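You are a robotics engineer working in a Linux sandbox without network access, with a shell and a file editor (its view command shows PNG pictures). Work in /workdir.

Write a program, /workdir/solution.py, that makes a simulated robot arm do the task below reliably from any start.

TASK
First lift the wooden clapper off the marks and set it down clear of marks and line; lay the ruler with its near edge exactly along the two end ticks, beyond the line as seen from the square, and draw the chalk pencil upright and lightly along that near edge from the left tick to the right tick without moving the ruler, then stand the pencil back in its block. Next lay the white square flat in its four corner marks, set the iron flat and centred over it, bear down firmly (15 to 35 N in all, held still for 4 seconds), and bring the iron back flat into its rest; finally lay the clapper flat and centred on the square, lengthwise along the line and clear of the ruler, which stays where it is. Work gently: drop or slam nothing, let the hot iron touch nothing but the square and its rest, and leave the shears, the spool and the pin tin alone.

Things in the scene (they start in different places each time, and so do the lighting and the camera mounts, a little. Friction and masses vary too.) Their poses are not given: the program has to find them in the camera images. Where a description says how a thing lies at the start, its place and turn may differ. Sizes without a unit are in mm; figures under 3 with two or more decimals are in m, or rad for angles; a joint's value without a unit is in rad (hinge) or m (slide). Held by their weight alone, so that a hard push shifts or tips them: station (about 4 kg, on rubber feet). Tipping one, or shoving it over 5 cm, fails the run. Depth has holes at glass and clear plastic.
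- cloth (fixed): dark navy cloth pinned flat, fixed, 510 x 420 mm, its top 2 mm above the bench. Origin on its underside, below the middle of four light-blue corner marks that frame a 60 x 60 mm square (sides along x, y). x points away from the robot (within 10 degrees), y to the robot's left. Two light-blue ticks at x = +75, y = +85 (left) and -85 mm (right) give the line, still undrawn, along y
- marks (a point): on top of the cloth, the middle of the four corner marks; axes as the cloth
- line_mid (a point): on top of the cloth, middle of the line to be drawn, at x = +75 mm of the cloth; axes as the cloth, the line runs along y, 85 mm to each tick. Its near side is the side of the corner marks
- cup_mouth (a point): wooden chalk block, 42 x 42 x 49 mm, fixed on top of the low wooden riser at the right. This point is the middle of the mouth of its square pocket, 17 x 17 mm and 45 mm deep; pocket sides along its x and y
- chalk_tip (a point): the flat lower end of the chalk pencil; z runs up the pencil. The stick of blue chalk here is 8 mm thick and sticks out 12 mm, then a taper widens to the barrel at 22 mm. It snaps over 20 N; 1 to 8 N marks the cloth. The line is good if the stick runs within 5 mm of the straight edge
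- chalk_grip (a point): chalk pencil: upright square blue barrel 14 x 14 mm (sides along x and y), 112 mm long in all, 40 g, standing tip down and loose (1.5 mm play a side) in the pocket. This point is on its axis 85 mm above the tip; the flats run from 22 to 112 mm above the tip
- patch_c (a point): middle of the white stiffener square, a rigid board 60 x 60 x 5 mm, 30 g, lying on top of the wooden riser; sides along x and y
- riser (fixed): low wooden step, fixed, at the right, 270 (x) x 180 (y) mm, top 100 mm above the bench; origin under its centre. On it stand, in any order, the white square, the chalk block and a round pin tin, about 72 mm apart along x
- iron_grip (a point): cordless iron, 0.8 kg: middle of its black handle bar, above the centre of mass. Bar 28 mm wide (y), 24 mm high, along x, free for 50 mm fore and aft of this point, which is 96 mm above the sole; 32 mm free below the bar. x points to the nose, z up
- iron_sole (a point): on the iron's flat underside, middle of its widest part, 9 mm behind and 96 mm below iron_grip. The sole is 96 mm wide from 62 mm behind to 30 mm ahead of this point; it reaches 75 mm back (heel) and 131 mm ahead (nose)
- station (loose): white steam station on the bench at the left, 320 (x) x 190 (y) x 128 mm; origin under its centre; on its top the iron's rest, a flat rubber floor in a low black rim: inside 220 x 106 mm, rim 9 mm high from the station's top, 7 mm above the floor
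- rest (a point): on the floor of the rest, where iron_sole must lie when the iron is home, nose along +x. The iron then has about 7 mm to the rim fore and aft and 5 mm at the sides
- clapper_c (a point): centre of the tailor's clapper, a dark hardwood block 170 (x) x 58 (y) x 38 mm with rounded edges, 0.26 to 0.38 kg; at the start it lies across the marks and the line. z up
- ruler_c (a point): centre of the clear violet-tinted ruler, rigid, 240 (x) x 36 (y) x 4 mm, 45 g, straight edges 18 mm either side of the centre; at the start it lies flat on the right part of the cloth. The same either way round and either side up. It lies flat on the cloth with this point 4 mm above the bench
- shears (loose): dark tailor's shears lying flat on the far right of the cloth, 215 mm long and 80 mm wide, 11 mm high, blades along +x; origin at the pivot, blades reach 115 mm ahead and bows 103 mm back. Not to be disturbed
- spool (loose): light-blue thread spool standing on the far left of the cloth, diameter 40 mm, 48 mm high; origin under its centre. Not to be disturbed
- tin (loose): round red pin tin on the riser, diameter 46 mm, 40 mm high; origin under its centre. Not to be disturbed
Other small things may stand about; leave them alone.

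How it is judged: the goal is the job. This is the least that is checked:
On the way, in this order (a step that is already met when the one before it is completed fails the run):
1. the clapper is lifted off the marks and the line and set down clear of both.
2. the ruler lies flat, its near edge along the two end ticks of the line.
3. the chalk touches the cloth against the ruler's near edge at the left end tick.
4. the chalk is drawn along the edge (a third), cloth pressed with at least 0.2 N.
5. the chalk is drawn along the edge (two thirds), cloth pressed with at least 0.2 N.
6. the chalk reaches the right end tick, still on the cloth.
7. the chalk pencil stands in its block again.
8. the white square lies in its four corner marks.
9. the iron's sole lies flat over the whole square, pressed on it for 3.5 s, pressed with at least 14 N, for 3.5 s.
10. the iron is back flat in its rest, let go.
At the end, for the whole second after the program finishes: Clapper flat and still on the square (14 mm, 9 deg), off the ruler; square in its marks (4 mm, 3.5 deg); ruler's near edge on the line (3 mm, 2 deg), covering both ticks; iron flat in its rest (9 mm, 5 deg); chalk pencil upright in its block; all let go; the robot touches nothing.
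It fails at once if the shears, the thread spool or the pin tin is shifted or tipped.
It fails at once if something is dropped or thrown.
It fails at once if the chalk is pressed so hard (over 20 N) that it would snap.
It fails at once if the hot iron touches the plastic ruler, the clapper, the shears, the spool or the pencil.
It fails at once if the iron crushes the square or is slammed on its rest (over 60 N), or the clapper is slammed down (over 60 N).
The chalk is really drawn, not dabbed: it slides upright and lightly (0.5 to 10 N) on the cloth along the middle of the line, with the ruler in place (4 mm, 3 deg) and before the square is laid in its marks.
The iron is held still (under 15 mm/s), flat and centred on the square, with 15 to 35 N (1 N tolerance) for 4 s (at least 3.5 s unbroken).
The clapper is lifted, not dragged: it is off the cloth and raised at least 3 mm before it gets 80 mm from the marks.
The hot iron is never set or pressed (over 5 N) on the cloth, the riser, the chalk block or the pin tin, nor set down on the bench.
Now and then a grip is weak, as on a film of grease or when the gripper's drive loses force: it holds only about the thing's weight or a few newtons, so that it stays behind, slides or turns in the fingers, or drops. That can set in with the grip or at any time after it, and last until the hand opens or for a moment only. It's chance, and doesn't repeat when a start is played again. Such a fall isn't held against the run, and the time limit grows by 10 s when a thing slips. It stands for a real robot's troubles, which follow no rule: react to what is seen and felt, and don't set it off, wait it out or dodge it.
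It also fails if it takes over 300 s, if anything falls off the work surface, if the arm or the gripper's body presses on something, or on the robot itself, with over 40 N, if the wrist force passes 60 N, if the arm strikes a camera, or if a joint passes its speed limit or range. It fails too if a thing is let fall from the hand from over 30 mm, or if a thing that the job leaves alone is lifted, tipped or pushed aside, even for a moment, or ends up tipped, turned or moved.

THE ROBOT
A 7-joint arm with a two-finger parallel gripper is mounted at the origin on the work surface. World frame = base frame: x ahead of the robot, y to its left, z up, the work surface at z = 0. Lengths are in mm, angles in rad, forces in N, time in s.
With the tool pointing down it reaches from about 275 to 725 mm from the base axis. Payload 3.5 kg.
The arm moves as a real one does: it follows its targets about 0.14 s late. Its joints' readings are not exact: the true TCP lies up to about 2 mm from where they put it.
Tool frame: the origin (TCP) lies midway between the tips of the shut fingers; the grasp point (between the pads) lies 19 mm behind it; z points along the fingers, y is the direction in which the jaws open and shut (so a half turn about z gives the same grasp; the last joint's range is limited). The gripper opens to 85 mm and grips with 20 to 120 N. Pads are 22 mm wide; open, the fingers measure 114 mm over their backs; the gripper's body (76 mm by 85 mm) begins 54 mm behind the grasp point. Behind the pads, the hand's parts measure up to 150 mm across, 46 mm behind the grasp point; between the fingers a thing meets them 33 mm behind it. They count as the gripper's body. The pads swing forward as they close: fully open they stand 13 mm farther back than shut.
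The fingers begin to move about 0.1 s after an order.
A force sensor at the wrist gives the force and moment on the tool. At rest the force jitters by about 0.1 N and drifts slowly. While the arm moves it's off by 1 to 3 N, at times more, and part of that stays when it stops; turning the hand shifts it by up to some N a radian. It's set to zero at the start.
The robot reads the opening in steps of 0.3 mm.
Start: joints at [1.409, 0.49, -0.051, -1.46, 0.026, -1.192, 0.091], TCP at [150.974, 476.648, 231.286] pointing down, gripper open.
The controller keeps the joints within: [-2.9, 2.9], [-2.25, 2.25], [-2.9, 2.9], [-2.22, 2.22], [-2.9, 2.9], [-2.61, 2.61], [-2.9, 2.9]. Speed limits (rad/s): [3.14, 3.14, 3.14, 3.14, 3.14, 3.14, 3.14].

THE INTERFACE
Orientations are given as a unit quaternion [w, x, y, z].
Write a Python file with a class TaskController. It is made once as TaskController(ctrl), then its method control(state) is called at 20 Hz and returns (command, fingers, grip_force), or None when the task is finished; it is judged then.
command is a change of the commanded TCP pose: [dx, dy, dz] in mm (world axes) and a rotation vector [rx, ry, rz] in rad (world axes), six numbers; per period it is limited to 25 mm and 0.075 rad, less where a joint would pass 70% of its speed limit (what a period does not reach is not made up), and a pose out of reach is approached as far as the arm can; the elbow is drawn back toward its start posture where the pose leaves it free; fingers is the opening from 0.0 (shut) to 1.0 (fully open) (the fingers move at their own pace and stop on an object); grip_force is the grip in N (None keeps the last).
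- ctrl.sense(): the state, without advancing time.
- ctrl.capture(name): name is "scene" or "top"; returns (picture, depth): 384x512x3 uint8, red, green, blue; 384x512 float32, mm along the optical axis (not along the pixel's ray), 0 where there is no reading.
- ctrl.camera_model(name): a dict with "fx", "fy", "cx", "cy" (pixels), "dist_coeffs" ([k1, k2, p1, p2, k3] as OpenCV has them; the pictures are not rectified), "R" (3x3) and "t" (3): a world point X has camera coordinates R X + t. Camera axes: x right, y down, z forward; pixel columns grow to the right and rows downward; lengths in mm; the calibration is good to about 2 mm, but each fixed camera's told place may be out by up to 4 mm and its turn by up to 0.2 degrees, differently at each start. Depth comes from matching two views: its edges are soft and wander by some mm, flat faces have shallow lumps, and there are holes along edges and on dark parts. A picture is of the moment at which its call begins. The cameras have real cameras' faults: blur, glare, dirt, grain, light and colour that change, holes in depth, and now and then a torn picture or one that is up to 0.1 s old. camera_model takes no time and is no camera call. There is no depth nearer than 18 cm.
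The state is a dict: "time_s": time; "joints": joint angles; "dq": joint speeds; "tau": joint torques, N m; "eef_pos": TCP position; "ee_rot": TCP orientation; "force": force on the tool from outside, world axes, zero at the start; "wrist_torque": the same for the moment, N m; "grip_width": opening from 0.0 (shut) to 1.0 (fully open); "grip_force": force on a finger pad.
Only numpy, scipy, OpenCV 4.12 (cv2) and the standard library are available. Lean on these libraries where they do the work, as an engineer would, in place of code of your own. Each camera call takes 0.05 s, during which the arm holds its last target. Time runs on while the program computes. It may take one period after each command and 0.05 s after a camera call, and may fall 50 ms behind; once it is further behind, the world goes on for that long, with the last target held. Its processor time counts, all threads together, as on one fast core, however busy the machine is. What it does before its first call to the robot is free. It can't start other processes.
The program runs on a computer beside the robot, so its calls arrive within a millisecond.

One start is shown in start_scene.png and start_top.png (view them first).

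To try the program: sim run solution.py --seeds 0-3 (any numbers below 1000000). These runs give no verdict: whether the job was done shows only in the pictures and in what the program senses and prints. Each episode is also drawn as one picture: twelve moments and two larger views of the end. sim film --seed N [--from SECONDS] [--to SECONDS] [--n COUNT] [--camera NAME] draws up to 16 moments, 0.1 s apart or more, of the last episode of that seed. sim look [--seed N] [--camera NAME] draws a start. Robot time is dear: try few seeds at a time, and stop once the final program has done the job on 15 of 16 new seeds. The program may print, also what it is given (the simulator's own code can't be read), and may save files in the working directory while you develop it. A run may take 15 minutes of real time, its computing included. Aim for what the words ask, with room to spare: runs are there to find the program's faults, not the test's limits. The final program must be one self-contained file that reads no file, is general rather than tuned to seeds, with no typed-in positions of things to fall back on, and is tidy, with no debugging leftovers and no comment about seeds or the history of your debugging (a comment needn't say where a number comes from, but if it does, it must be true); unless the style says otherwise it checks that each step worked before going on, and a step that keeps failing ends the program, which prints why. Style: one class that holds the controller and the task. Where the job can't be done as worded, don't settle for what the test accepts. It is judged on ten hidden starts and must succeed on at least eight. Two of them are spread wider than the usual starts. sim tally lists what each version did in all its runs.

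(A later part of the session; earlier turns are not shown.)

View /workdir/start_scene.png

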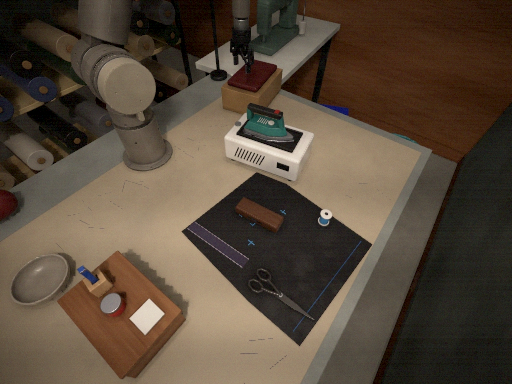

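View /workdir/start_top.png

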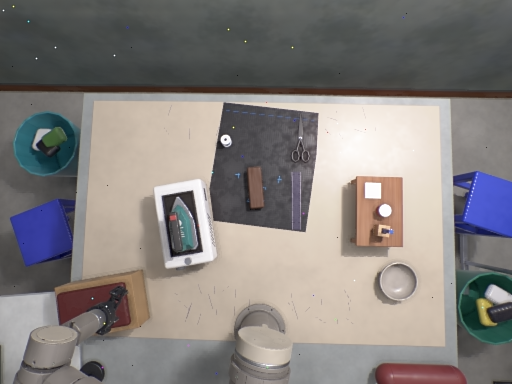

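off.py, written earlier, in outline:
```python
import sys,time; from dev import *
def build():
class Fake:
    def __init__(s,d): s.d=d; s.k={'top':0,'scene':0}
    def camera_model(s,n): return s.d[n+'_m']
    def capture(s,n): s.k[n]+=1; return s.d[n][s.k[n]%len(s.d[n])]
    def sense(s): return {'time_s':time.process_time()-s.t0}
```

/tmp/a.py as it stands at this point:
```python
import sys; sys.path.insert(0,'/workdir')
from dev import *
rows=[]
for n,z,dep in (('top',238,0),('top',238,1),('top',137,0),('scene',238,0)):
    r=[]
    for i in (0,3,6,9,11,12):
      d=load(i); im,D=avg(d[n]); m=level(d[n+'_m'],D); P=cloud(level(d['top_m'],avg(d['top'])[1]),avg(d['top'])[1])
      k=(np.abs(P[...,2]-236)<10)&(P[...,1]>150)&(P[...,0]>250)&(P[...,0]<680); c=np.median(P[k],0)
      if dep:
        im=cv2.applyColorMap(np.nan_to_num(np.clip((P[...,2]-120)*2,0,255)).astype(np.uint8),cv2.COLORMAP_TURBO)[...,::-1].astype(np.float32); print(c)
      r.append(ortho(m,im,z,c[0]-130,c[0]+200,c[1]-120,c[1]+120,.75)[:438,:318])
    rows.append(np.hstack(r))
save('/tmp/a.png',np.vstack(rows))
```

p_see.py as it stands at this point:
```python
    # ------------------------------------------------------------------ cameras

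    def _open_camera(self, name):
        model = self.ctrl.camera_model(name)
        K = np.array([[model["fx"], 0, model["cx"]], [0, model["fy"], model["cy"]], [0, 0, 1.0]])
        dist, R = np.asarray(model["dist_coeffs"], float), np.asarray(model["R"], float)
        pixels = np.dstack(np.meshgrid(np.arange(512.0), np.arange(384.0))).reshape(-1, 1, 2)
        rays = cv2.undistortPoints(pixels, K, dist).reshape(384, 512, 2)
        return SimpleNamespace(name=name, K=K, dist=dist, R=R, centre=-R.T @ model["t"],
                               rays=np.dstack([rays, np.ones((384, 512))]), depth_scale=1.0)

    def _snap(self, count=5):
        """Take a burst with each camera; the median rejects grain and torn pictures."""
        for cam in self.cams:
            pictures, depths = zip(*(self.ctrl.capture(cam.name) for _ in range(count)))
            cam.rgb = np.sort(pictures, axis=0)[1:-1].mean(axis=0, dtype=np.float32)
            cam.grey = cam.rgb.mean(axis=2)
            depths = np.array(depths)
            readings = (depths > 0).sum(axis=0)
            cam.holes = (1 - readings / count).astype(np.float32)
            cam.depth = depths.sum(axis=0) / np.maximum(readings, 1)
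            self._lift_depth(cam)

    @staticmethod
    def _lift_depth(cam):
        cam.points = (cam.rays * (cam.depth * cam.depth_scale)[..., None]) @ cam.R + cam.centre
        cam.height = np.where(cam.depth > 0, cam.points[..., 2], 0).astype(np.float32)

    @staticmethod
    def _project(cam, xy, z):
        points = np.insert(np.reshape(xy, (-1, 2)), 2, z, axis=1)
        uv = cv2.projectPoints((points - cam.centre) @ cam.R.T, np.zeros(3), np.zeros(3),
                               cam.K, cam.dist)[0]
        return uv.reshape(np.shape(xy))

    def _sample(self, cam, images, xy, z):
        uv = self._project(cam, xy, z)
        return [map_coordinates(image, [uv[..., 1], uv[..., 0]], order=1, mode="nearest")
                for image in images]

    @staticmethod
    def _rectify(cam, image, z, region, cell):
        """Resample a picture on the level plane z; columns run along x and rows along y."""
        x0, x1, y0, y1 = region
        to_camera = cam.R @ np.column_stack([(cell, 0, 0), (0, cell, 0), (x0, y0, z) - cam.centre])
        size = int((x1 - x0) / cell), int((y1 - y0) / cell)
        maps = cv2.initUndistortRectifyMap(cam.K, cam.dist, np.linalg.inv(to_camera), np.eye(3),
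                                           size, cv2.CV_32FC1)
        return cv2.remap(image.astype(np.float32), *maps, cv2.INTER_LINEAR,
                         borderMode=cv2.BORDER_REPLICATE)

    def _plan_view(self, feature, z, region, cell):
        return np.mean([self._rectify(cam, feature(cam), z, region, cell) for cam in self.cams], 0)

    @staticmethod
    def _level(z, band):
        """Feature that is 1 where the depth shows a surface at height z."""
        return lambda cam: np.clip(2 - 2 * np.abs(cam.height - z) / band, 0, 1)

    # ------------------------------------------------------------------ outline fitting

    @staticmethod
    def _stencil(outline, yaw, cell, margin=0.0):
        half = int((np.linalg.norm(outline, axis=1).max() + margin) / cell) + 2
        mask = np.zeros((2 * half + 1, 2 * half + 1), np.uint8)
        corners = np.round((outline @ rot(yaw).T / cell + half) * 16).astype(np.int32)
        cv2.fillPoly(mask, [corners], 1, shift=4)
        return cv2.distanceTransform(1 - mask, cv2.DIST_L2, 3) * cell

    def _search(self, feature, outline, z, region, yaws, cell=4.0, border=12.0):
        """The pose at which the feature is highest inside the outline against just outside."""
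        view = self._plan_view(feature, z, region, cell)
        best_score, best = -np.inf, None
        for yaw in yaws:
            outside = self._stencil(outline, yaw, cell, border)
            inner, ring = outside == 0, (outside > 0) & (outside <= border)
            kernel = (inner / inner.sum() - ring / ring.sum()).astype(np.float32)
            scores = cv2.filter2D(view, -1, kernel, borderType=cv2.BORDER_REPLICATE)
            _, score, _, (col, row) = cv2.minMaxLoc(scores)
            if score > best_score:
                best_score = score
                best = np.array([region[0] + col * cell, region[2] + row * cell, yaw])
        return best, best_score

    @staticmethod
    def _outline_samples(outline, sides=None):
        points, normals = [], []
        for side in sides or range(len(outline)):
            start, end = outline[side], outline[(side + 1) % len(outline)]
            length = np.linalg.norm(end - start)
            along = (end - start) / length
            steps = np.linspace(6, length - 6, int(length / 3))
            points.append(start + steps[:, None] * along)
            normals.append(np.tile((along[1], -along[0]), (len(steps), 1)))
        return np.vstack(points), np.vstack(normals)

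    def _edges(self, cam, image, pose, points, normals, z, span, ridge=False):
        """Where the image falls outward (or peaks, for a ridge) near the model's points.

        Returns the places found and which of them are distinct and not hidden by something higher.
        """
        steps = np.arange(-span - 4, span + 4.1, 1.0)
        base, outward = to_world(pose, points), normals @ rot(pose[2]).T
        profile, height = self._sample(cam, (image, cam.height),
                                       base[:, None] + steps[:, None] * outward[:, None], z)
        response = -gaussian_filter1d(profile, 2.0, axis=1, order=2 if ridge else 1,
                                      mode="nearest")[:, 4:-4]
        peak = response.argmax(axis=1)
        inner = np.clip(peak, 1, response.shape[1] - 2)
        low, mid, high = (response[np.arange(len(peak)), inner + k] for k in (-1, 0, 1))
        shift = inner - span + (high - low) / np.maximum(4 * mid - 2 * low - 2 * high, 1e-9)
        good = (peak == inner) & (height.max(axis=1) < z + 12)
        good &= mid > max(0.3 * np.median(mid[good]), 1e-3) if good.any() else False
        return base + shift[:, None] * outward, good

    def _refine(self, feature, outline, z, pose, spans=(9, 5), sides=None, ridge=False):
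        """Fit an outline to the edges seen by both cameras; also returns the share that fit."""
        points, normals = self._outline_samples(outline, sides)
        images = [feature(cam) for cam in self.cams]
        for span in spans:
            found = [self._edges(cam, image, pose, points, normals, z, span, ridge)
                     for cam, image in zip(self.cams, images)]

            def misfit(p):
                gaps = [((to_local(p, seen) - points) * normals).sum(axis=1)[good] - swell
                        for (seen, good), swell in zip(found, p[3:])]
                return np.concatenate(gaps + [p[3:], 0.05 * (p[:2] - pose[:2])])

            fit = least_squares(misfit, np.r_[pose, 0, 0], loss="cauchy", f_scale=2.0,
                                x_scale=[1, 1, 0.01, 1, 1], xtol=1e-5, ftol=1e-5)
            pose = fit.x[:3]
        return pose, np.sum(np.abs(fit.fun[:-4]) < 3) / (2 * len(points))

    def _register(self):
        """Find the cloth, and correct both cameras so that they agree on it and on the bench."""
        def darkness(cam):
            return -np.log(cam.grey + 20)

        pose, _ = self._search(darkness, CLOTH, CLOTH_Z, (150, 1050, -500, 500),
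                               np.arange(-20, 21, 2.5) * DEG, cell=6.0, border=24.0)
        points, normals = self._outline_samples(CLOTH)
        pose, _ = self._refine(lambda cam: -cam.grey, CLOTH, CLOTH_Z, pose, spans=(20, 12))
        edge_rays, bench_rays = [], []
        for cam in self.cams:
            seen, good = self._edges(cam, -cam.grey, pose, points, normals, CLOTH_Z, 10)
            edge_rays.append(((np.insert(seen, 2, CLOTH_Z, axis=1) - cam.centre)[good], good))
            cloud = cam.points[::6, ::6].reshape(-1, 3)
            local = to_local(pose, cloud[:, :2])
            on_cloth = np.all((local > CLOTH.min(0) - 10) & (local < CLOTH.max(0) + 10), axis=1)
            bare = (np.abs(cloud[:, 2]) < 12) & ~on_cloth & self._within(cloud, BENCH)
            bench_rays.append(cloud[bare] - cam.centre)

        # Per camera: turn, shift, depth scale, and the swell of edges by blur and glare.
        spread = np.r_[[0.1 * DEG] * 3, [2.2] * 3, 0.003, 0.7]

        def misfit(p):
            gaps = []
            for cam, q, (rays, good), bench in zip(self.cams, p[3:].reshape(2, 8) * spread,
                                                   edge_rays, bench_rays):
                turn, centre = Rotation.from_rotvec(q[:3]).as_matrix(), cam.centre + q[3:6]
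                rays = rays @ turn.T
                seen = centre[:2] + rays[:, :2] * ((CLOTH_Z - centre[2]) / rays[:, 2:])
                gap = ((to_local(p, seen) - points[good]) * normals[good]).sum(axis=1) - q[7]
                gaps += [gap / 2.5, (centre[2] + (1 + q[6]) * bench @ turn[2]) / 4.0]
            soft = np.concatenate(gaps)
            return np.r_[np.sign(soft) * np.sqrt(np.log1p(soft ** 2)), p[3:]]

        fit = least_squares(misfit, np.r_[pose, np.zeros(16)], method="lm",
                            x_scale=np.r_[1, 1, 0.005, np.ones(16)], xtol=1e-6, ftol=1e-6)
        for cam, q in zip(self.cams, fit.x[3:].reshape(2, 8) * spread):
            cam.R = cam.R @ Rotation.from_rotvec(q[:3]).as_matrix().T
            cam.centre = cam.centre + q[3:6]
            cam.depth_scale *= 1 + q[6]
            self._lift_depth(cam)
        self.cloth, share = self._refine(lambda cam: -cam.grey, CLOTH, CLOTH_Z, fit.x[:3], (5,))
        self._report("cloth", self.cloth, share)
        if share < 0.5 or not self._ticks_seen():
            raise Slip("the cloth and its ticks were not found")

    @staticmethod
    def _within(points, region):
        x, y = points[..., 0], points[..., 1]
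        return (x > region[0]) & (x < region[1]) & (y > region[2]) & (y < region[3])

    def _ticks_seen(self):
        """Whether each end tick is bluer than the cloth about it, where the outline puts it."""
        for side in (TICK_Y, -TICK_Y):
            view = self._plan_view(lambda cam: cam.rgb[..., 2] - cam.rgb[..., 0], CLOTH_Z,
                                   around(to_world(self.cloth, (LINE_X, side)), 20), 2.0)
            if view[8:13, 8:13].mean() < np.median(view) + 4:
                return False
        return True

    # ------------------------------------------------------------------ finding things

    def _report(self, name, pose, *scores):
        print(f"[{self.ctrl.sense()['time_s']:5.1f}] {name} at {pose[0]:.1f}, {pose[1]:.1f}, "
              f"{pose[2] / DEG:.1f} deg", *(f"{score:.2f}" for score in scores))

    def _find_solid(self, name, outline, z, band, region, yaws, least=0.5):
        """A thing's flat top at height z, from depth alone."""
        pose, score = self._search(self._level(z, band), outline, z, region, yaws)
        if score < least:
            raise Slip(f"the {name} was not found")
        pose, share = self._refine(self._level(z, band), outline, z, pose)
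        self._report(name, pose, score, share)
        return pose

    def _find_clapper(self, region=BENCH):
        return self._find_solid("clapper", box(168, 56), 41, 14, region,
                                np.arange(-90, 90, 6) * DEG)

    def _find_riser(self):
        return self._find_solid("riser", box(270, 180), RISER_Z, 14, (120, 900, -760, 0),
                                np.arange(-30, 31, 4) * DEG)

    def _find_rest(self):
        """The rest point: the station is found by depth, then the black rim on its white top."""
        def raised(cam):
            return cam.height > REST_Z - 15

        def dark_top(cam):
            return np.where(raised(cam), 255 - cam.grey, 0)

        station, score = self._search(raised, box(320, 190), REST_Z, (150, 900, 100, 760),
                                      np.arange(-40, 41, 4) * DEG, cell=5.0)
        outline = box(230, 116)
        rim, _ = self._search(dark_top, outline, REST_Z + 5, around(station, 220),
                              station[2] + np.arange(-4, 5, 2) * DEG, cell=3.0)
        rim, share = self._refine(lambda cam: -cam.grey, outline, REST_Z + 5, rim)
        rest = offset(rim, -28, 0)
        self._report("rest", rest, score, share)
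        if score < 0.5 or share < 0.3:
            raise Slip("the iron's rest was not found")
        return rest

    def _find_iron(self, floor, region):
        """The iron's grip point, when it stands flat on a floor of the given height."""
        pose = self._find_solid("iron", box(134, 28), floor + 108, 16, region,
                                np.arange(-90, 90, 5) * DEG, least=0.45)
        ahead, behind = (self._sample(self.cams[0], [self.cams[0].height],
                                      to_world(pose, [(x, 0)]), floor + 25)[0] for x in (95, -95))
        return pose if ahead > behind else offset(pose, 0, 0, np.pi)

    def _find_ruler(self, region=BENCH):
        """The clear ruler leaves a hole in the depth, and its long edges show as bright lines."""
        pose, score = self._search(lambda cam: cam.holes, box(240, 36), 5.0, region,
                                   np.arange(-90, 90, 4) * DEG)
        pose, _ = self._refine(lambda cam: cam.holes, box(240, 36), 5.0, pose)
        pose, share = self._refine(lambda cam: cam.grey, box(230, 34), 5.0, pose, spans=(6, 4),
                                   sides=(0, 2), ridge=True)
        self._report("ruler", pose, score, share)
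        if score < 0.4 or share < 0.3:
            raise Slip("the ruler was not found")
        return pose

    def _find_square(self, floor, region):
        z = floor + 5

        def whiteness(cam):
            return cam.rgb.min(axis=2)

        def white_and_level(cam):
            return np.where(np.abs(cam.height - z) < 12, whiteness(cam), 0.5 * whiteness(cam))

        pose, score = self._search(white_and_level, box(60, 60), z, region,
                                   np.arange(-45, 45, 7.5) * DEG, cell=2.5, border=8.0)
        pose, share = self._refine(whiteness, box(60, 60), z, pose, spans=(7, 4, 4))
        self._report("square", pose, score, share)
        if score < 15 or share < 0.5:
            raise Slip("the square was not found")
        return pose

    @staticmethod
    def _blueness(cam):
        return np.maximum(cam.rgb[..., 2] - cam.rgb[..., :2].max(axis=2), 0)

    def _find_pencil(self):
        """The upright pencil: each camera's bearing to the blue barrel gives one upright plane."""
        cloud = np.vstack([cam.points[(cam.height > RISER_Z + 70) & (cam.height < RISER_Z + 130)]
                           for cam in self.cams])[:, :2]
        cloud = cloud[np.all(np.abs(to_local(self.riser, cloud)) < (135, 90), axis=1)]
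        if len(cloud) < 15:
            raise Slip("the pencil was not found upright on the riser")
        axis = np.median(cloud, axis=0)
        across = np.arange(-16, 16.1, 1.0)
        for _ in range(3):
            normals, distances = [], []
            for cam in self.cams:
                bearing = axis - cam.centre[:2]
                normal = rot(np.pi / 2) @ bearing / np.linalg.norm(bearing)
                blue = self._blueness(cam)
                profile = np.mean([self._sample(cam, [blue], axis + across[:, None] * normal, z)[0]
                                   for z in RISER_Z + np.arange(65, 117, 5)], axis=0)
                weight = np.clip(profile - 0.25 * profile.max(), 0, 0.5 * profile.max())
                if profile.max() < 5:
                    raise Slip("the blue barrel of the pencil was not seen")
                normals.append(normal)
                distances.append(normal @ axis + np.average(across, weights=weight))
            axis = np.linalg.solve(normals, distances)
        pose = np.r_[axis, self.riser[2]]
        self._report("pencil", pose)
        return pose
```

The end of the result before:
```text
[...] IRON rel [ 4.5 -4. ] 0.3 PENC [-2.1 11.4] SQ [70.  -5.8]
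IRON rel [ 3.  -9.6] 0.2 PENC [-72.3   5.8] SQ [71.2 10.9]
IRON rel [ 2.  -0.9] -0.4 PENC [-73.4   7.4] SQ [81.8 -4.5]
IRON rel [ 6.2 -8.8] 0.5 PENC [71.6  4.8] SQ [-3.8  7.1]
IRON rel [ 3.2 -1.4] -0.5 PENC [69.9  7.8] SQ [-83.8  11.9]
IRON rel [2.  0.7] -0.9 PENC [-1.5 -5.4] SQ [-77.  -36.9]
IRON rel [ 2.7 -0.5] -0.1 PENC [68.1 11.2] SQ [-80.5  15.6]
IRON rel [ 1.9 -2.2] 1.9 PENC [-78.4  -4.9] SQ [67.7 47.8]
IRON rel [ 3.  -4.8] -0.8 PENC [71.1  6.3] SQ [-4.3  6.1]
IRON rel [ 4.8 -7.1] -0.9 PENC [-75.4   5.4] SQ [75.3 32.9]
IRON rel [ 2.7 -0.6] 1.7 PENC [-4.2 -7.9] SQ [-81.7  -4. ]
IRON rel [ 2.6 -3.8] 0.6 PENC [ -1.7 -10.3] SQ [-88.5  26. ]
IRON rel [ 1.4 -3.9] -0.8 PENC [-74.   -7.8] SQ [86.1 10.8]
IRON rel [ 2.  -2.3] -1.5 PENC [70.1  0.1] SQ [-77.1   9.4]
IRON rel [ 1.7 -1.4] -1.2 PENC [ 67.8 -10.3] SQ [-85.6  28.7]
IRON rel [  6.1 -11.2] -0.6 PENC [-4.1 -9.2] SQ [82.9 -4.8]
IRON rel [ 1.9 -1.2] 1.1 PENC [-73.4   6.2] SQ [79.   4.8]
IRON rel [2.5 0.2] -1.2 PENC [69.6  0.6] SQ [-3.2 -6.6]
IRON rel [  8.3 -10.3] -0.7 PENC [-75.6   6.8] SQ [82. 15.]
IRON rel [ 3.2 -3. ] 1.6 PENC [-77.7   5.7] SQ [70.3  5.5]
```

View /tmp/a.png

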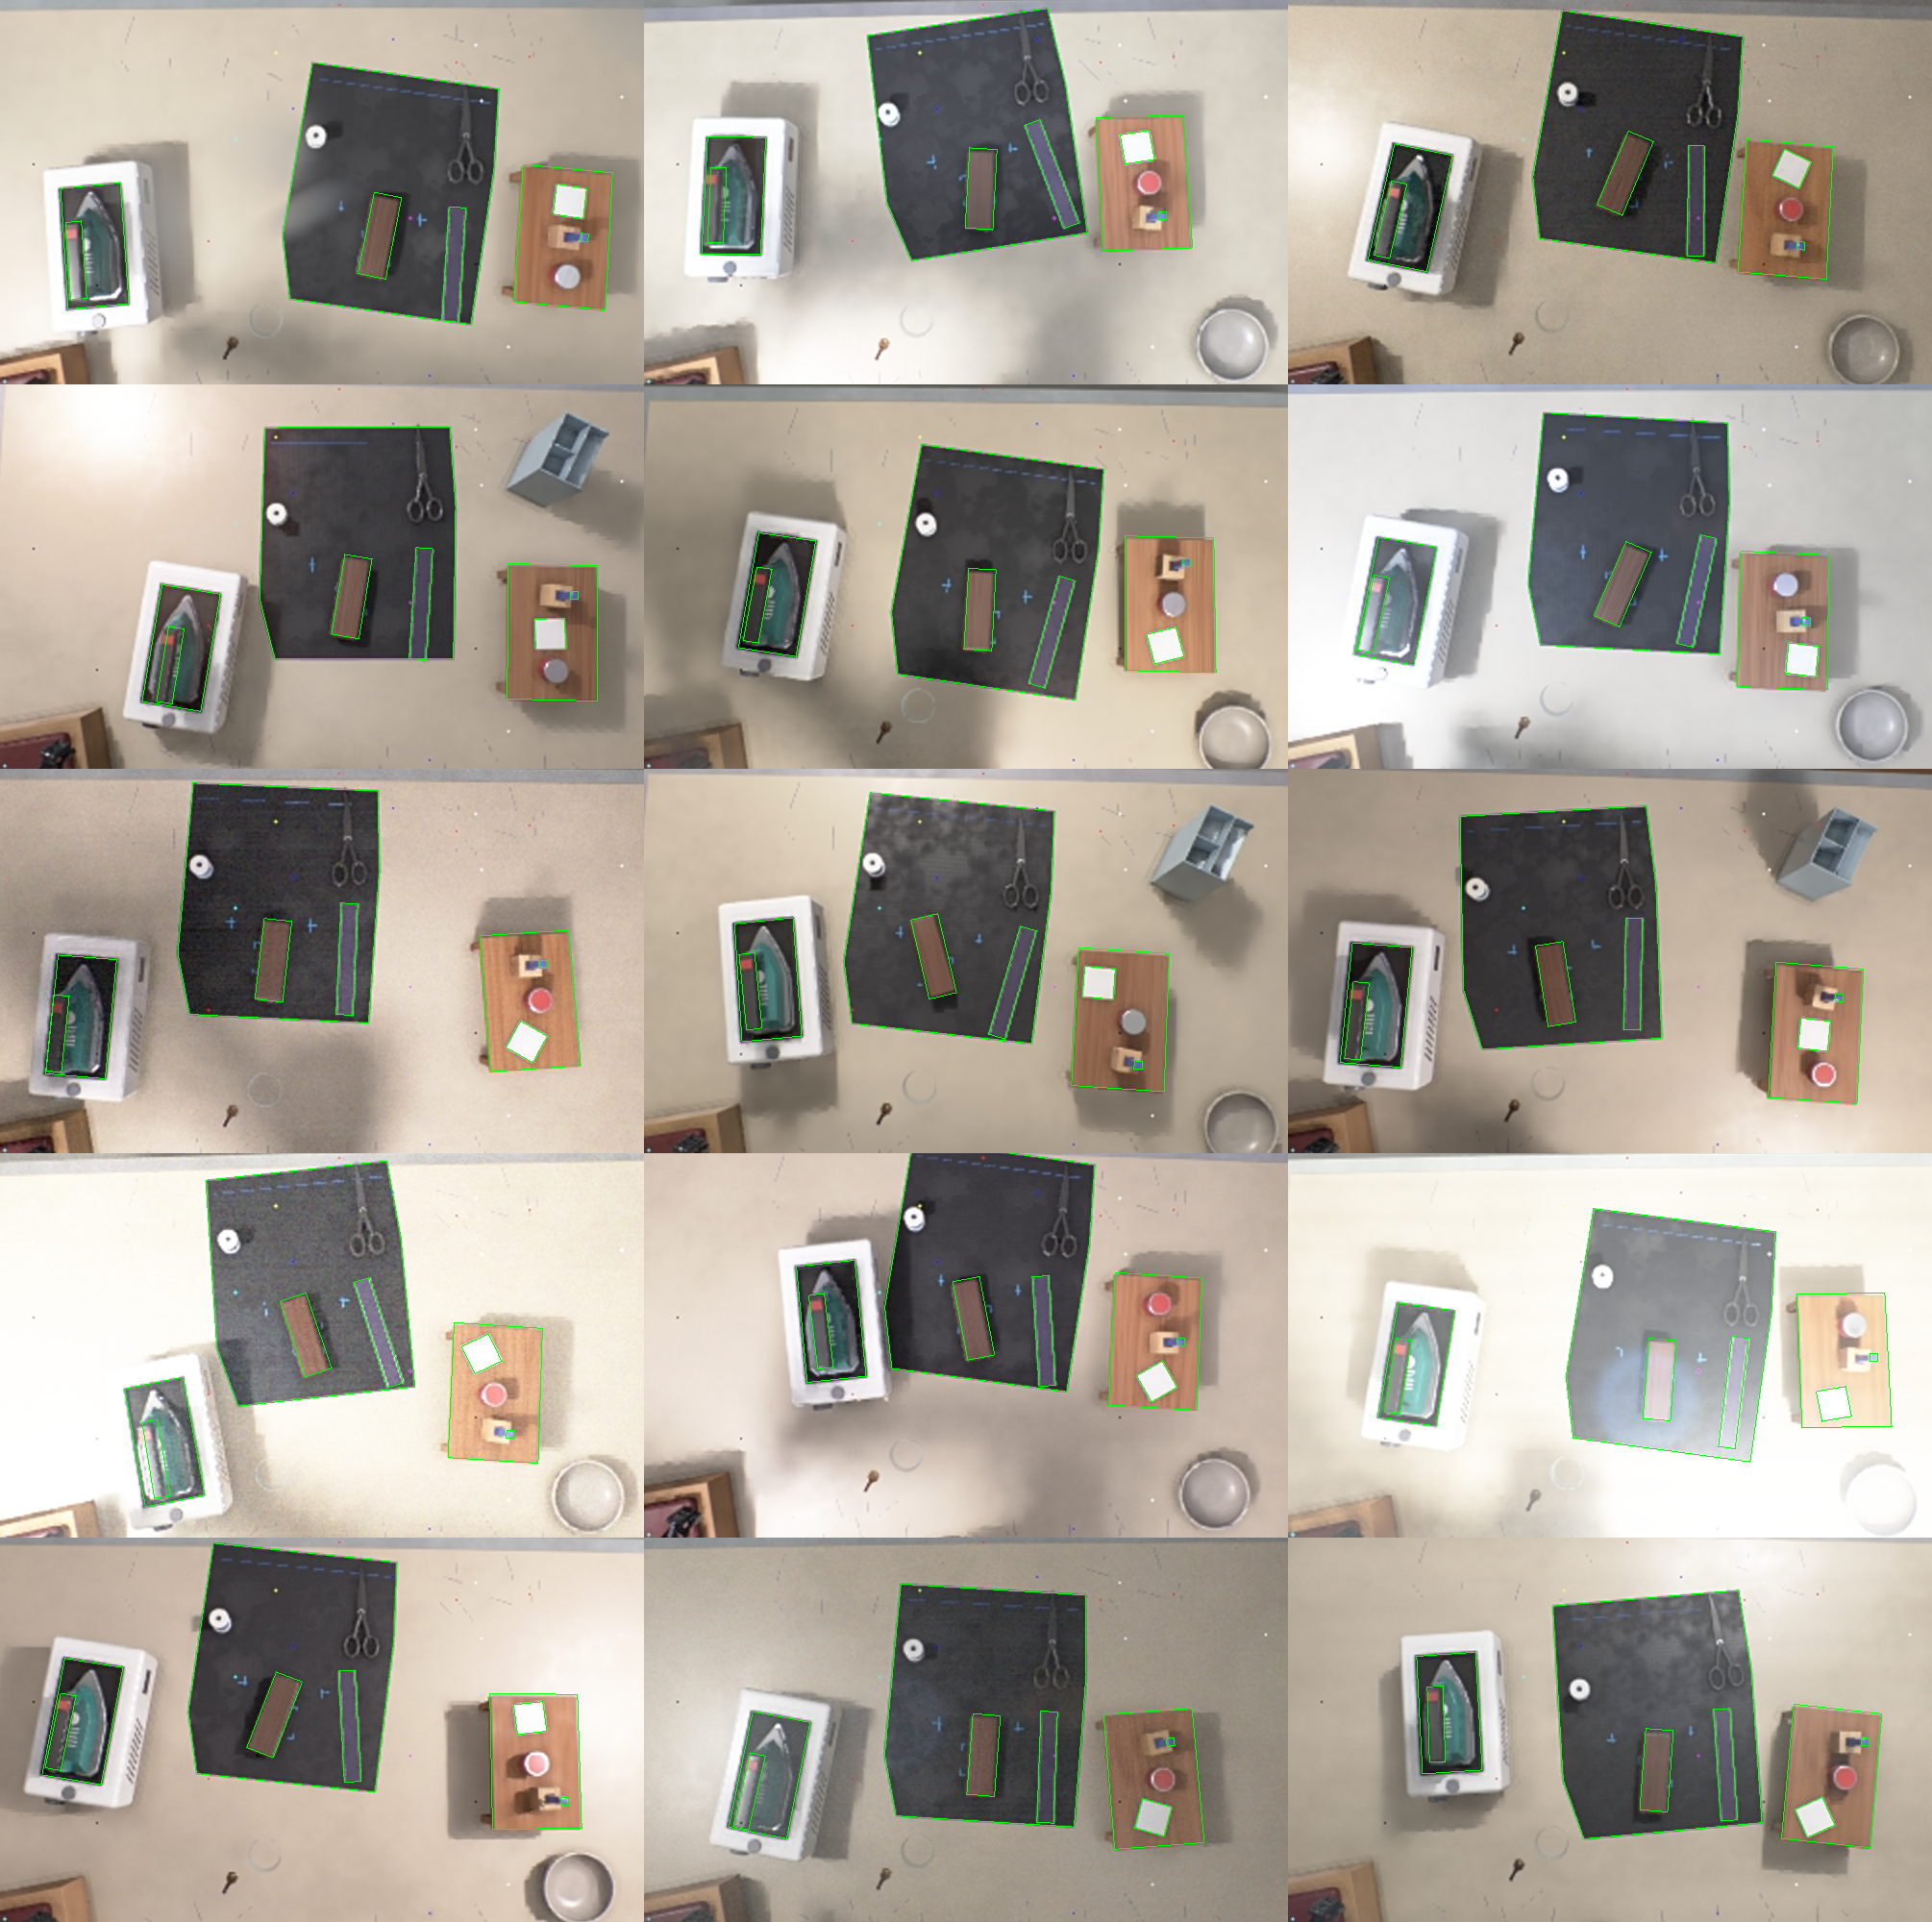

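```bash
cd /workdir; cat > /tmp/a.py <<'E'
import sys; sys.path.insert(0,'/workdir')
from off import *
TaskController._report=lambda *a:None
from collections import defaultdict
S=defaultdict(list); A=[]
for i in range(20):
    c=make(i); cams=c.cams
    cl=c._find_clapper(); c.riser=c._find_riser(); rest=c._find_rest(); ir=c._find_iron(130,around(rest,180)); ru=c._find_ruler(); sq=c._find_square(100,around(c.riser,150)); pe=c._find_pencil()
    def sides(name,f,o,z,p,**k):
        P,N=c._outline_samples(o,k.get('sides'))
        for cam in cams:
            seen,good=c._edges(cam,f(cam),p,P,N,z,k.get('span',5),k.get('ridge',False)); g=((to_local(p,seen)-P)*N).sum(1)
            un=[N[j] for j in range(len(N)) if j==0 or abs(N[j]-N[j-1]).sum()>1e-6]
            S[name,cam.name].append([np.median(g[m]) if (m:=good&(N@u>.99999)).sum()>3 else np.nan for u in un])
    sides('cloth',lambda k:-k.grey,CLOTH,2,c.cloth)
    sides('ruler',lambda k:k.grey,box(230,34),5,ru,sides=(0,2),ridge=True)
    sides('rulerhole',lambda k:k.holes,box(240,36),5,ru,span=8)
    sides('rest',lambda k:-k.grey,box(230,116),135,offset(rest,28,0))
    sides('clap',c._level(41,14),box(168,56),41,cl,span=8)
    sides('clapcol',lambda k:k.rgb[...,0],box(168,56),40,cl,span=8)
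    sides('square',lambda k:k.rgb.min(2),box(60,60),105,sq)
    for cam in cams:
        for nm,p,z,o in (('ironpts',offset(rest,9,0),238,(75,22)),('clappts',cl,40,(95,40))):
            l=to_local(p,cam.points[...,:2]); k=(np.abs(l)<o).all(-1)&(cam.height>z-7)&(cam.height<z+12); q=l[k]
            e=np.linalg.eigh(np.cov(q.T))[1][:,1]
            S[nm,cam.name].append([*q.mean(0),wrap(np.arctan2(e[1],e[0]),np.pi)/DEG,*np.percentile(q[:,0],(2,98)),np.median(cam.height[k])])
    X,Y=np.meshgrid(np.arange(55,95,.25),np.arange(-110,110,.25),indexing='ij')
    A.append([c._sample(cam,[cam.grey],to_world(c.cloth,np.dstack([X,Y])),2)[0] for cam in cams])
np.set_printoptions(suppress=True,precision=2,linewidth=200)
for k,v in S.items(): print(k,np.nanmean(v,0),np.nanstd(v,0))
A=np.mean(A,0); x=X[:,0]; y=Y[0]
def cen(v,s): w=np.maximum(v-(v.max()+np.median(v))/2,0); return round(float((w*s).sum()/w.sum()),2)
for a in A:
    for s in (1,-1):
        k=np.abs(y-s*85)<10
        print('tick',cen(a[:,np.abs(y-s*94)<3].mean(1),x),cen(a[np.abs(np.abs(x-75)-9)<4][:,k].mean(0),y[k]))
E
python3 /tmp/a.py 2>&1 | grep -v -i warn
```

```text
  for k,v in S.items(): print(k,np.nanmean(v,0),np.nanstd(v,0))
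  var = nanvar(a, axis=axis, dtype=dtype, out=out, ddof=ddof,
('cloth', 'top') [ 0.38  0.26 -0.05  0.49  0.05 -0.  ] [0.3  0.27 0.3  0.29 0.26 0.28]
('cloth', 'scene') [0.52 0.34 0.03 0.64 0.24 0.05] [0.24 0.31 0.25 0.2  0.19 0.23]
('ruler', 'top') [-0.43  0.58] [0.19 0.21]
('ruler', 'scene') [ 0.42 -0.23] [0.12 0.1 ]
('rulerhole', 'top') [-1.11  0.01 -0.61  0.05] [0.24 0.53 0.4  0.56]
('rulerhole', 'scene') [0.01 2.   0.51 1.51] [0.23 0.95 1.05 0.4 ]
('rest', 'top') [3.77 2.52 2.73 2.44] [0.59 0.4  0.4  0.48]
('rest', 'scene') [3.81 2.62  nan 4.16] [0.31 0.54  nan 0.2 ]
('clap', 'top') [ 1.55  1.26 -4.38 -5.19] [1.34 1.51 1.33 1.65]
('clap', 'scene') [-1.03 -1.63  0.87  0.56] [0.79 1.84 1.01 1.03]
('clapcol', 'top') [ 3.14  2.99 -3.07 -4.42] [1.59 1.93 1.6  1.95]
('clapcol', 'scene') [ 1.65  1.25 -3.25 -3.89] [1.3  2.1  2.01 2.63]
('square', 'top') [0.71 0.72 0.75 0.56] [0.65 0.52 0.6  0.53]
('square', 'scene') [0.1  0.06 0.03 0.23] [0.27 0.33 0.26 0.33]
('ironpts', 'top') [ -6.85  -0.5   -0.18 -68.83  55.42 236.99] [1.79 1.58 0.9  1.39 1.39 0.43]
('clappts', 'top') [ -4.31   3.21   0.2  -80.57  73.54  38.99] [1.69 1.37 1.08 1.56 2.31 0.38]
('ironpts', 'scene') [ -3.38  -3.46  -0.15 -68.29  57.   235.92] [2.16 1.15 1.08 1.76 1.83 0.44]
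('clappts', 'scene') [  2.65   0.12   0.26 -78.8   77.84  38.82] [1.43 0.67 0.8  1.94 1.28 0.3 ]
tick 76.84 84.92
tick 76.15 -85.08
tick 76.25 85.52
tick 75.98 -84.5
```

```bash
cd /workdir; python3 - <<'E'
import numpy as np,re
P=np.array([(381.3, 188.9), (2.3, 198.6), (-127.6, 165.4),(-128.5, -218.5), (203.1, -229.2), (380.6, -220.4)])
a=np.radians(.14); R=np.array([[np.cos(a),-np.sin(a)],[np.sin(a),np.cos(a)]]); Q=((P-[1.3,.35])@R.T).round(1); print(Q)
s=open('p_head.py').read()
t=[f'({x}, {y})' for x,y in Q]
s=re.sub(r'CLOTH = np.array\(\[.*?\]\)',f"CLOTH = np.array([{', '.join(t[:3])},\n                  {', '.join(t[3:])}])",s,flags=re.S); open('p_head.py','w').write(s)
s=open('p_see.py').read()
a=s.index('    def _find_solid'); b=s.index('    def _find_clapper')
s=s[:a]+'''    def _find_solid(self, name, size, z, region, yaws, least=0.5):
        """An oblong flat top near height z, from depth alone."""
        pose, score = self._search(self._level(z, 14), box(*size), z, region, yaws)
        top = self.cams[0]
        near = np.all(np.abs(to_local(pose, top.points[..., :2])) < np.add(size, 24) / 2, axis=2)
        near &= np.abs(top.height - z) < 14
        if score < least or near.sum() < 50:
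            raise Slip(f"the {name} was not found")
        face = top.points[near & (top.height > np.median(top.height[near]) - 6), :2]
        axis = np.linalg.eigh(np.cov(face.T))[1][:, 1]
        pose = np.r_[face.mean(axis=0), wrap(np.arctan2(axis[1], axis[0]), np.pi)]
        self._report(name, pose, score)
        return pose

'''+s[b:]
s=s.replace('''self._find_solid("clapper", box(168, 56), 41, 14, region,
                                np.arange(-90, 90, 6) * DEG)''','''self._find_solid("clapper", (168, 56), 41, region, np.arange(-90, 90, 6) * DEG)''')
s=s.replace('''        return self._find_solid("riser", box(270, 180), RISER_Z, 14, (120, 900, -760, 0),
                                np.arange(-30, 31, 4) * DEG)''','''        top, outline = self._level(RISER_Z, 14), box(270, 180)
        pose, score = self._search(top, outline, RISER_Z, (120, 900, -760, 0),
                                   np.arange(-40, 41, 4) * DEG)
        if score < 0.5:
            raise Slip("the riser was not found")
        return self._refine(top, outline, RISER_Z, pose)[0]''')
s=s.replace('box(230, 116)','box(236, 122)').replace('REST_Z + 5','REST_Z + 4')
s=s.replace('''self._find_solid("iron", box(134, 28), floor + 108, 16, region,
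                                np.arange(-90, 90, 5) * DEG, least=0.45)''','''self._find_solid("iron handle", (134, 28), floor + 108, region,
                                np.arange(-90, 90, 5) * DEG, least=0.45)''')
s=s.replace("        return pose if ahead > behind else offset(pose, 0, 0, np.pi)","        return offset(pose, 7, 0) if ahead > behind else offset(pose, -7, 0, np.pi)")
s=s.replace("box(230, 34), 5.0","box(230, 34), 6.0")
open('p_see.py','w').write(s)
E
python3 off.py > /tmp/o;  grep IRON /tmp/o | cut -c1-32 | tr '\n' ' '; grep rest /tmp/o | sed 's/.*deg//' | tr '\n' '|'
cat > p_exp.py <<'E'
    def __init__(self, ctrl):
        self.ctrl=ctrl; self.task=self.run(); self.log=[]; self.fing=1.0
    def control(self, st):
        self.s=st
        c=next(self.task,None)
        if c is None:
            import pickle; pickle.dump(self.log,open('data/exp.pkl','wb')); return None
        self.log.append(np.r_[st['time_s'],self.p,st['eef_pos'],st['force'],st['wrist_torque'],(Rotation.from_quat(np.roll(st['ee_rot'],-1))*self.O(self.yaw).inv()).as_rotvec(),st['grip_width'],st['grip_force'],st['joints']])
        return c,self.fing,20
    def O(self,y): return Rotation.from_euler('xz',[np.pi,y])
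    def mv(self,p,yaw,T):
        p0,y0=self.p.copy(),self.yaw; n=int(T/DT)
        for k in range(1,n+1):
            u=k/n; u=u**3*(10-15*u+6*u*u); q=p0+u*(np.array(p)-p0); y=y0+u*(yaw-y0)
            d=np.r_[q-self.p,0,0,y-self.yaw]; self.p,self.yaw=q,y; yield d
    def wait(self,T):
        for k in range(int(T/DT)): yield np.zeros(6)
    def run(self):
        self.p=np.array([150.974, 476.648, 231.286]); self.yaw=1.265
        self.cams=[self._open_camera(n) for n in ('top','scene')]; self._snap(); self._register()
        yield from self.wait(1)
        yield from self.mv([151,476,300],1.265,.8); self.fing=0
        xy=to_world(self.cloth,(60,110))
        yield from self.mv([245,172,300],0.6,1.8); yield from self.wait(1)
        yield from self.mv([*xy,100],0,2); yield from self.wait(1)
        yield from self.mv([*xy,20],0,1); yield from self.wait(1)
        f0=self.s['force'][2]
        for k in range(200):
            if self.s['force'][2]-f0>10: break
            d=.4 if self.s['eef_pos'][2]>7 else .15
            self.p[2]-=d; yield np.array([0,0,-d,0,0,0])
        yield from self.wait(1)
        for k in range(30):
            self.p[2]+=.15; yield np.array([0,0,.15,0,0,0])
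        yield from self.mv(self.p+[0,0,60],0,1); yield from self.wait(1)
        for sg in (-1,1):
          for k in range(110):
            self.p[1]+=sg*1.5; yield np.array([0,sg*1.5,0,0,0,0])
          yield from self.wait(1)
        yield from self.mv(self.p,-1.57,1.8); yield from self.wait(1)
E
cat p_head.py p_see.py p_exp.py > exp.py; sim run exp.py --seeds 3
cat > plot.py <<'E'
import cv2,numpy as np
def plot(t,series,fn='/tmp/p.png',W=1800,H=220):
    out=[]
    for name,Y in series:
        Y=np.asarray(Y).reshape(len(t),-1); a=np.full((H,W,3),255,np.uint8); lo,hi=Y.min(),Y.max()+1e-9
        X=(t-t[0])/(t[-1]-t[0])*(W-70)+65
        for v in np.linspace(lo,hi,5):
            y=int(H-15-(v-lo)/(hi-lo)*(H-30)); cv2.line(a,(60,y),(W,y),(220,)*3); cv2.putText(a,f'{v:.2f}',(0,y+4),0,.42,(0,0,0))
        st=max(1,int((t[-1]-t[0])/30))
        for s in range(int(t[0])+1,int(t[-1])+1,st):
            x=int(np.interp(s,t,X)); cv2.line(a,(x,0),(x,H),(235,)*3); cv2.putText(a,str(s),(x,H-2),0,.4,(0,0,0))
        for k in range(Y.shape[1]):
            cv2.polylines(a,[np.c_[X,H-15-(Y[:,k]-lo)/(hi-lo)*(H-30)].astype(np.int32)],False,[(0,0,255),(0,160,0),(255,0,0),(0,0,0)][k%4],1,cv2.LINE_AA)
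        cv2.putText(a,name,(70,14),0,.5,(0,0,0)); out.append(a)
    cv2.imwrite(fn,np.vstack(out))
E
python3 -c "
import pickle; from plot import *
L=np.array(pickle.load(open('data/exp.pkl','rb'))); t=L[:,0]
d=L[:,4:7]-np.vstack([L[:3,1:4],L[:-3,1:4]])
plot(t,[('pos',L[:,4:7]),('meas-cmd',np.clip(d,-8,8)),('F',L[:,7:10]),('Fclip',np.clip(L[:,7:10],-3,3)),('T',L[:,10:13]),('rot deg',np.clip(L[:,13:16]*57.3,-2,2)),('w',L[:,16])])
np.set_printoptions(suppress=True,precision=2,linewidth=200)
k=L[:,9].argmax(); print(L[k-24:k+50:2][:,[0,3,6,9]]); print(L[-1,18:])
"
```

View /tmp/p.png

```text
[[ 379.5  189.5]
 [   0.5  198.3]
 [-129.3  164.7]
 [-129.3 -219.2]
 [ 202.4 -229.1]
 [ 379.8 -219.8]]
IRON rel [10.  -3.6] 0.7 PENC [- IRON rel [8.2 0.5] -0.9 PENC [-7 IRON rel [ 6.  -0.7] -0.5 PENC [ IRON rel [ 8.8 -0.3] 0.6 PENC [7 IRON rel [ 8.7 -0.5] -0.4 PENC [ IRON rel [10.2  1.4] -1.3 PENC [ IRON rel [ 8.4 -0.5] -0.3 PENC [ IRON rel [ 5.6 -1.2] 0.6 PENC [- IRON rel [12.8 -4. ] -0.3 PENC [ IRON rel [7.6 1.2] 0.1 PENC [-75 IRON rel [8.5 0.3] 1.1 PENC [-4. IRON rel [ 7.9 -2.9] -0.2 PENC [ IRON rel [ 8.9 -3.3] -1.4 PENC [ IRON rel [ 9.7 -1.8] -1.5 PENC [ IRON rel [ 9.4 -0.9] -1.2 PENC [ IRON rel [12.2  0.5] 0.0 PENC [- IRON rel [ 9.7 -1. ] 0.8 PENC [- IRON rel [8.8 1.2] -1.5 PENC [69 IRON rel [11.2  0.5] -0.6 PENC [ IRON rel [11.6 -1.5] 1.2 PENC [-  0.79 0.69| 0.80 0.69| 0.78 0.71| 0.80 0.81| 0.82 0.72| 0.80 0.69| 0.80 0.63| 0.78 0.64| 0.80 0.68| 0.78 0.73| 0.80 0.85| 0.78 0.67| 0.78 0.72| 0.82 0.70| 0.79 0.76| 0.81 0.67| 0.76 0.56| 0.80 0.72| 0.77 0.64| 0.79 0.66|seed 3: ran (35.03 s, 0.13 s of it while the program computed)
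  peaks (forces smoothed over 0.04 s; joint_speed as a share of its limit): {'wrist_N': 26.2, 'joint_speed': 0.42}
  printed:
    [  0.6] cloth at 474.6, -42.0, 1.4 deg 0.98
seed 3 drawn, picture: /workdir/pics/film_21_3.png
1 run
[[13.53  1.4   2.38 13.18]
 [13.63  1.4   2.35 14.61]
 [13.73  1.4   2.33 15.94]
 [13.83  1.4   2.29 17.12]
 [13.93  1.4   2.27 18.18]
 [14.03  1.4   2.26 19.3 ]
 [14.13  1.4   2.24 20.22]
 [14.23  1.4   2.22 21.18]
 [14.33  1.4   2.2  22.28]
 [14.43  1.55  2.18 23.13]
 [14.53  1.85  2.17 23.92]
 [14.63  2.15  2.16 24.61]
 [14.73  2.45  2.14 25.05]
 [14.83  2.75  2.2  21.07]
 [14.93  3.05  2.26 18.32]
 [15.03  3.35  2.32 15.39]
 [15.13  3.65  2.37 12.81]
 [15.23  3.95  2.44  9.29]
 [15.33  4.25  2.51  6.25]
 [15.43  4.55  2.57  3.19]
 [15.53  4.85  2.73 -0.46]
 [15.63  5.15  3.53  0.08]
 [15.73  5.45  4.36 -0.21]
 [15.83  5.75  4.93 -0.29]
 [15.93  5.97  5.37  0.01]
 [16.03  7.5   5.73 -0.39]
 [16.13 12.11  6.16 -0.6 ]
 [16.23 20.01  8.12  0.18]
 [16.33 30.31 13.14 -0.84]
 [16.43 41.49 21.34 -0.41]
 [16.53 51.79 32.35 -0.67]
 [16.63 59.69 43.84  0.51]
 [16.73 64.3  53.75 -0.07]
 [16.83 65.83 60.84 -0.8 ]
 [16.93 65.9  64.58  0.26]
 [17.03 65.9  65.54  0.04]
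 [17.13 65.9  65.5  -0.39]]
[ 0.36  0.84 -0.22 -1.44  0.21 -0.88  1.62]
```

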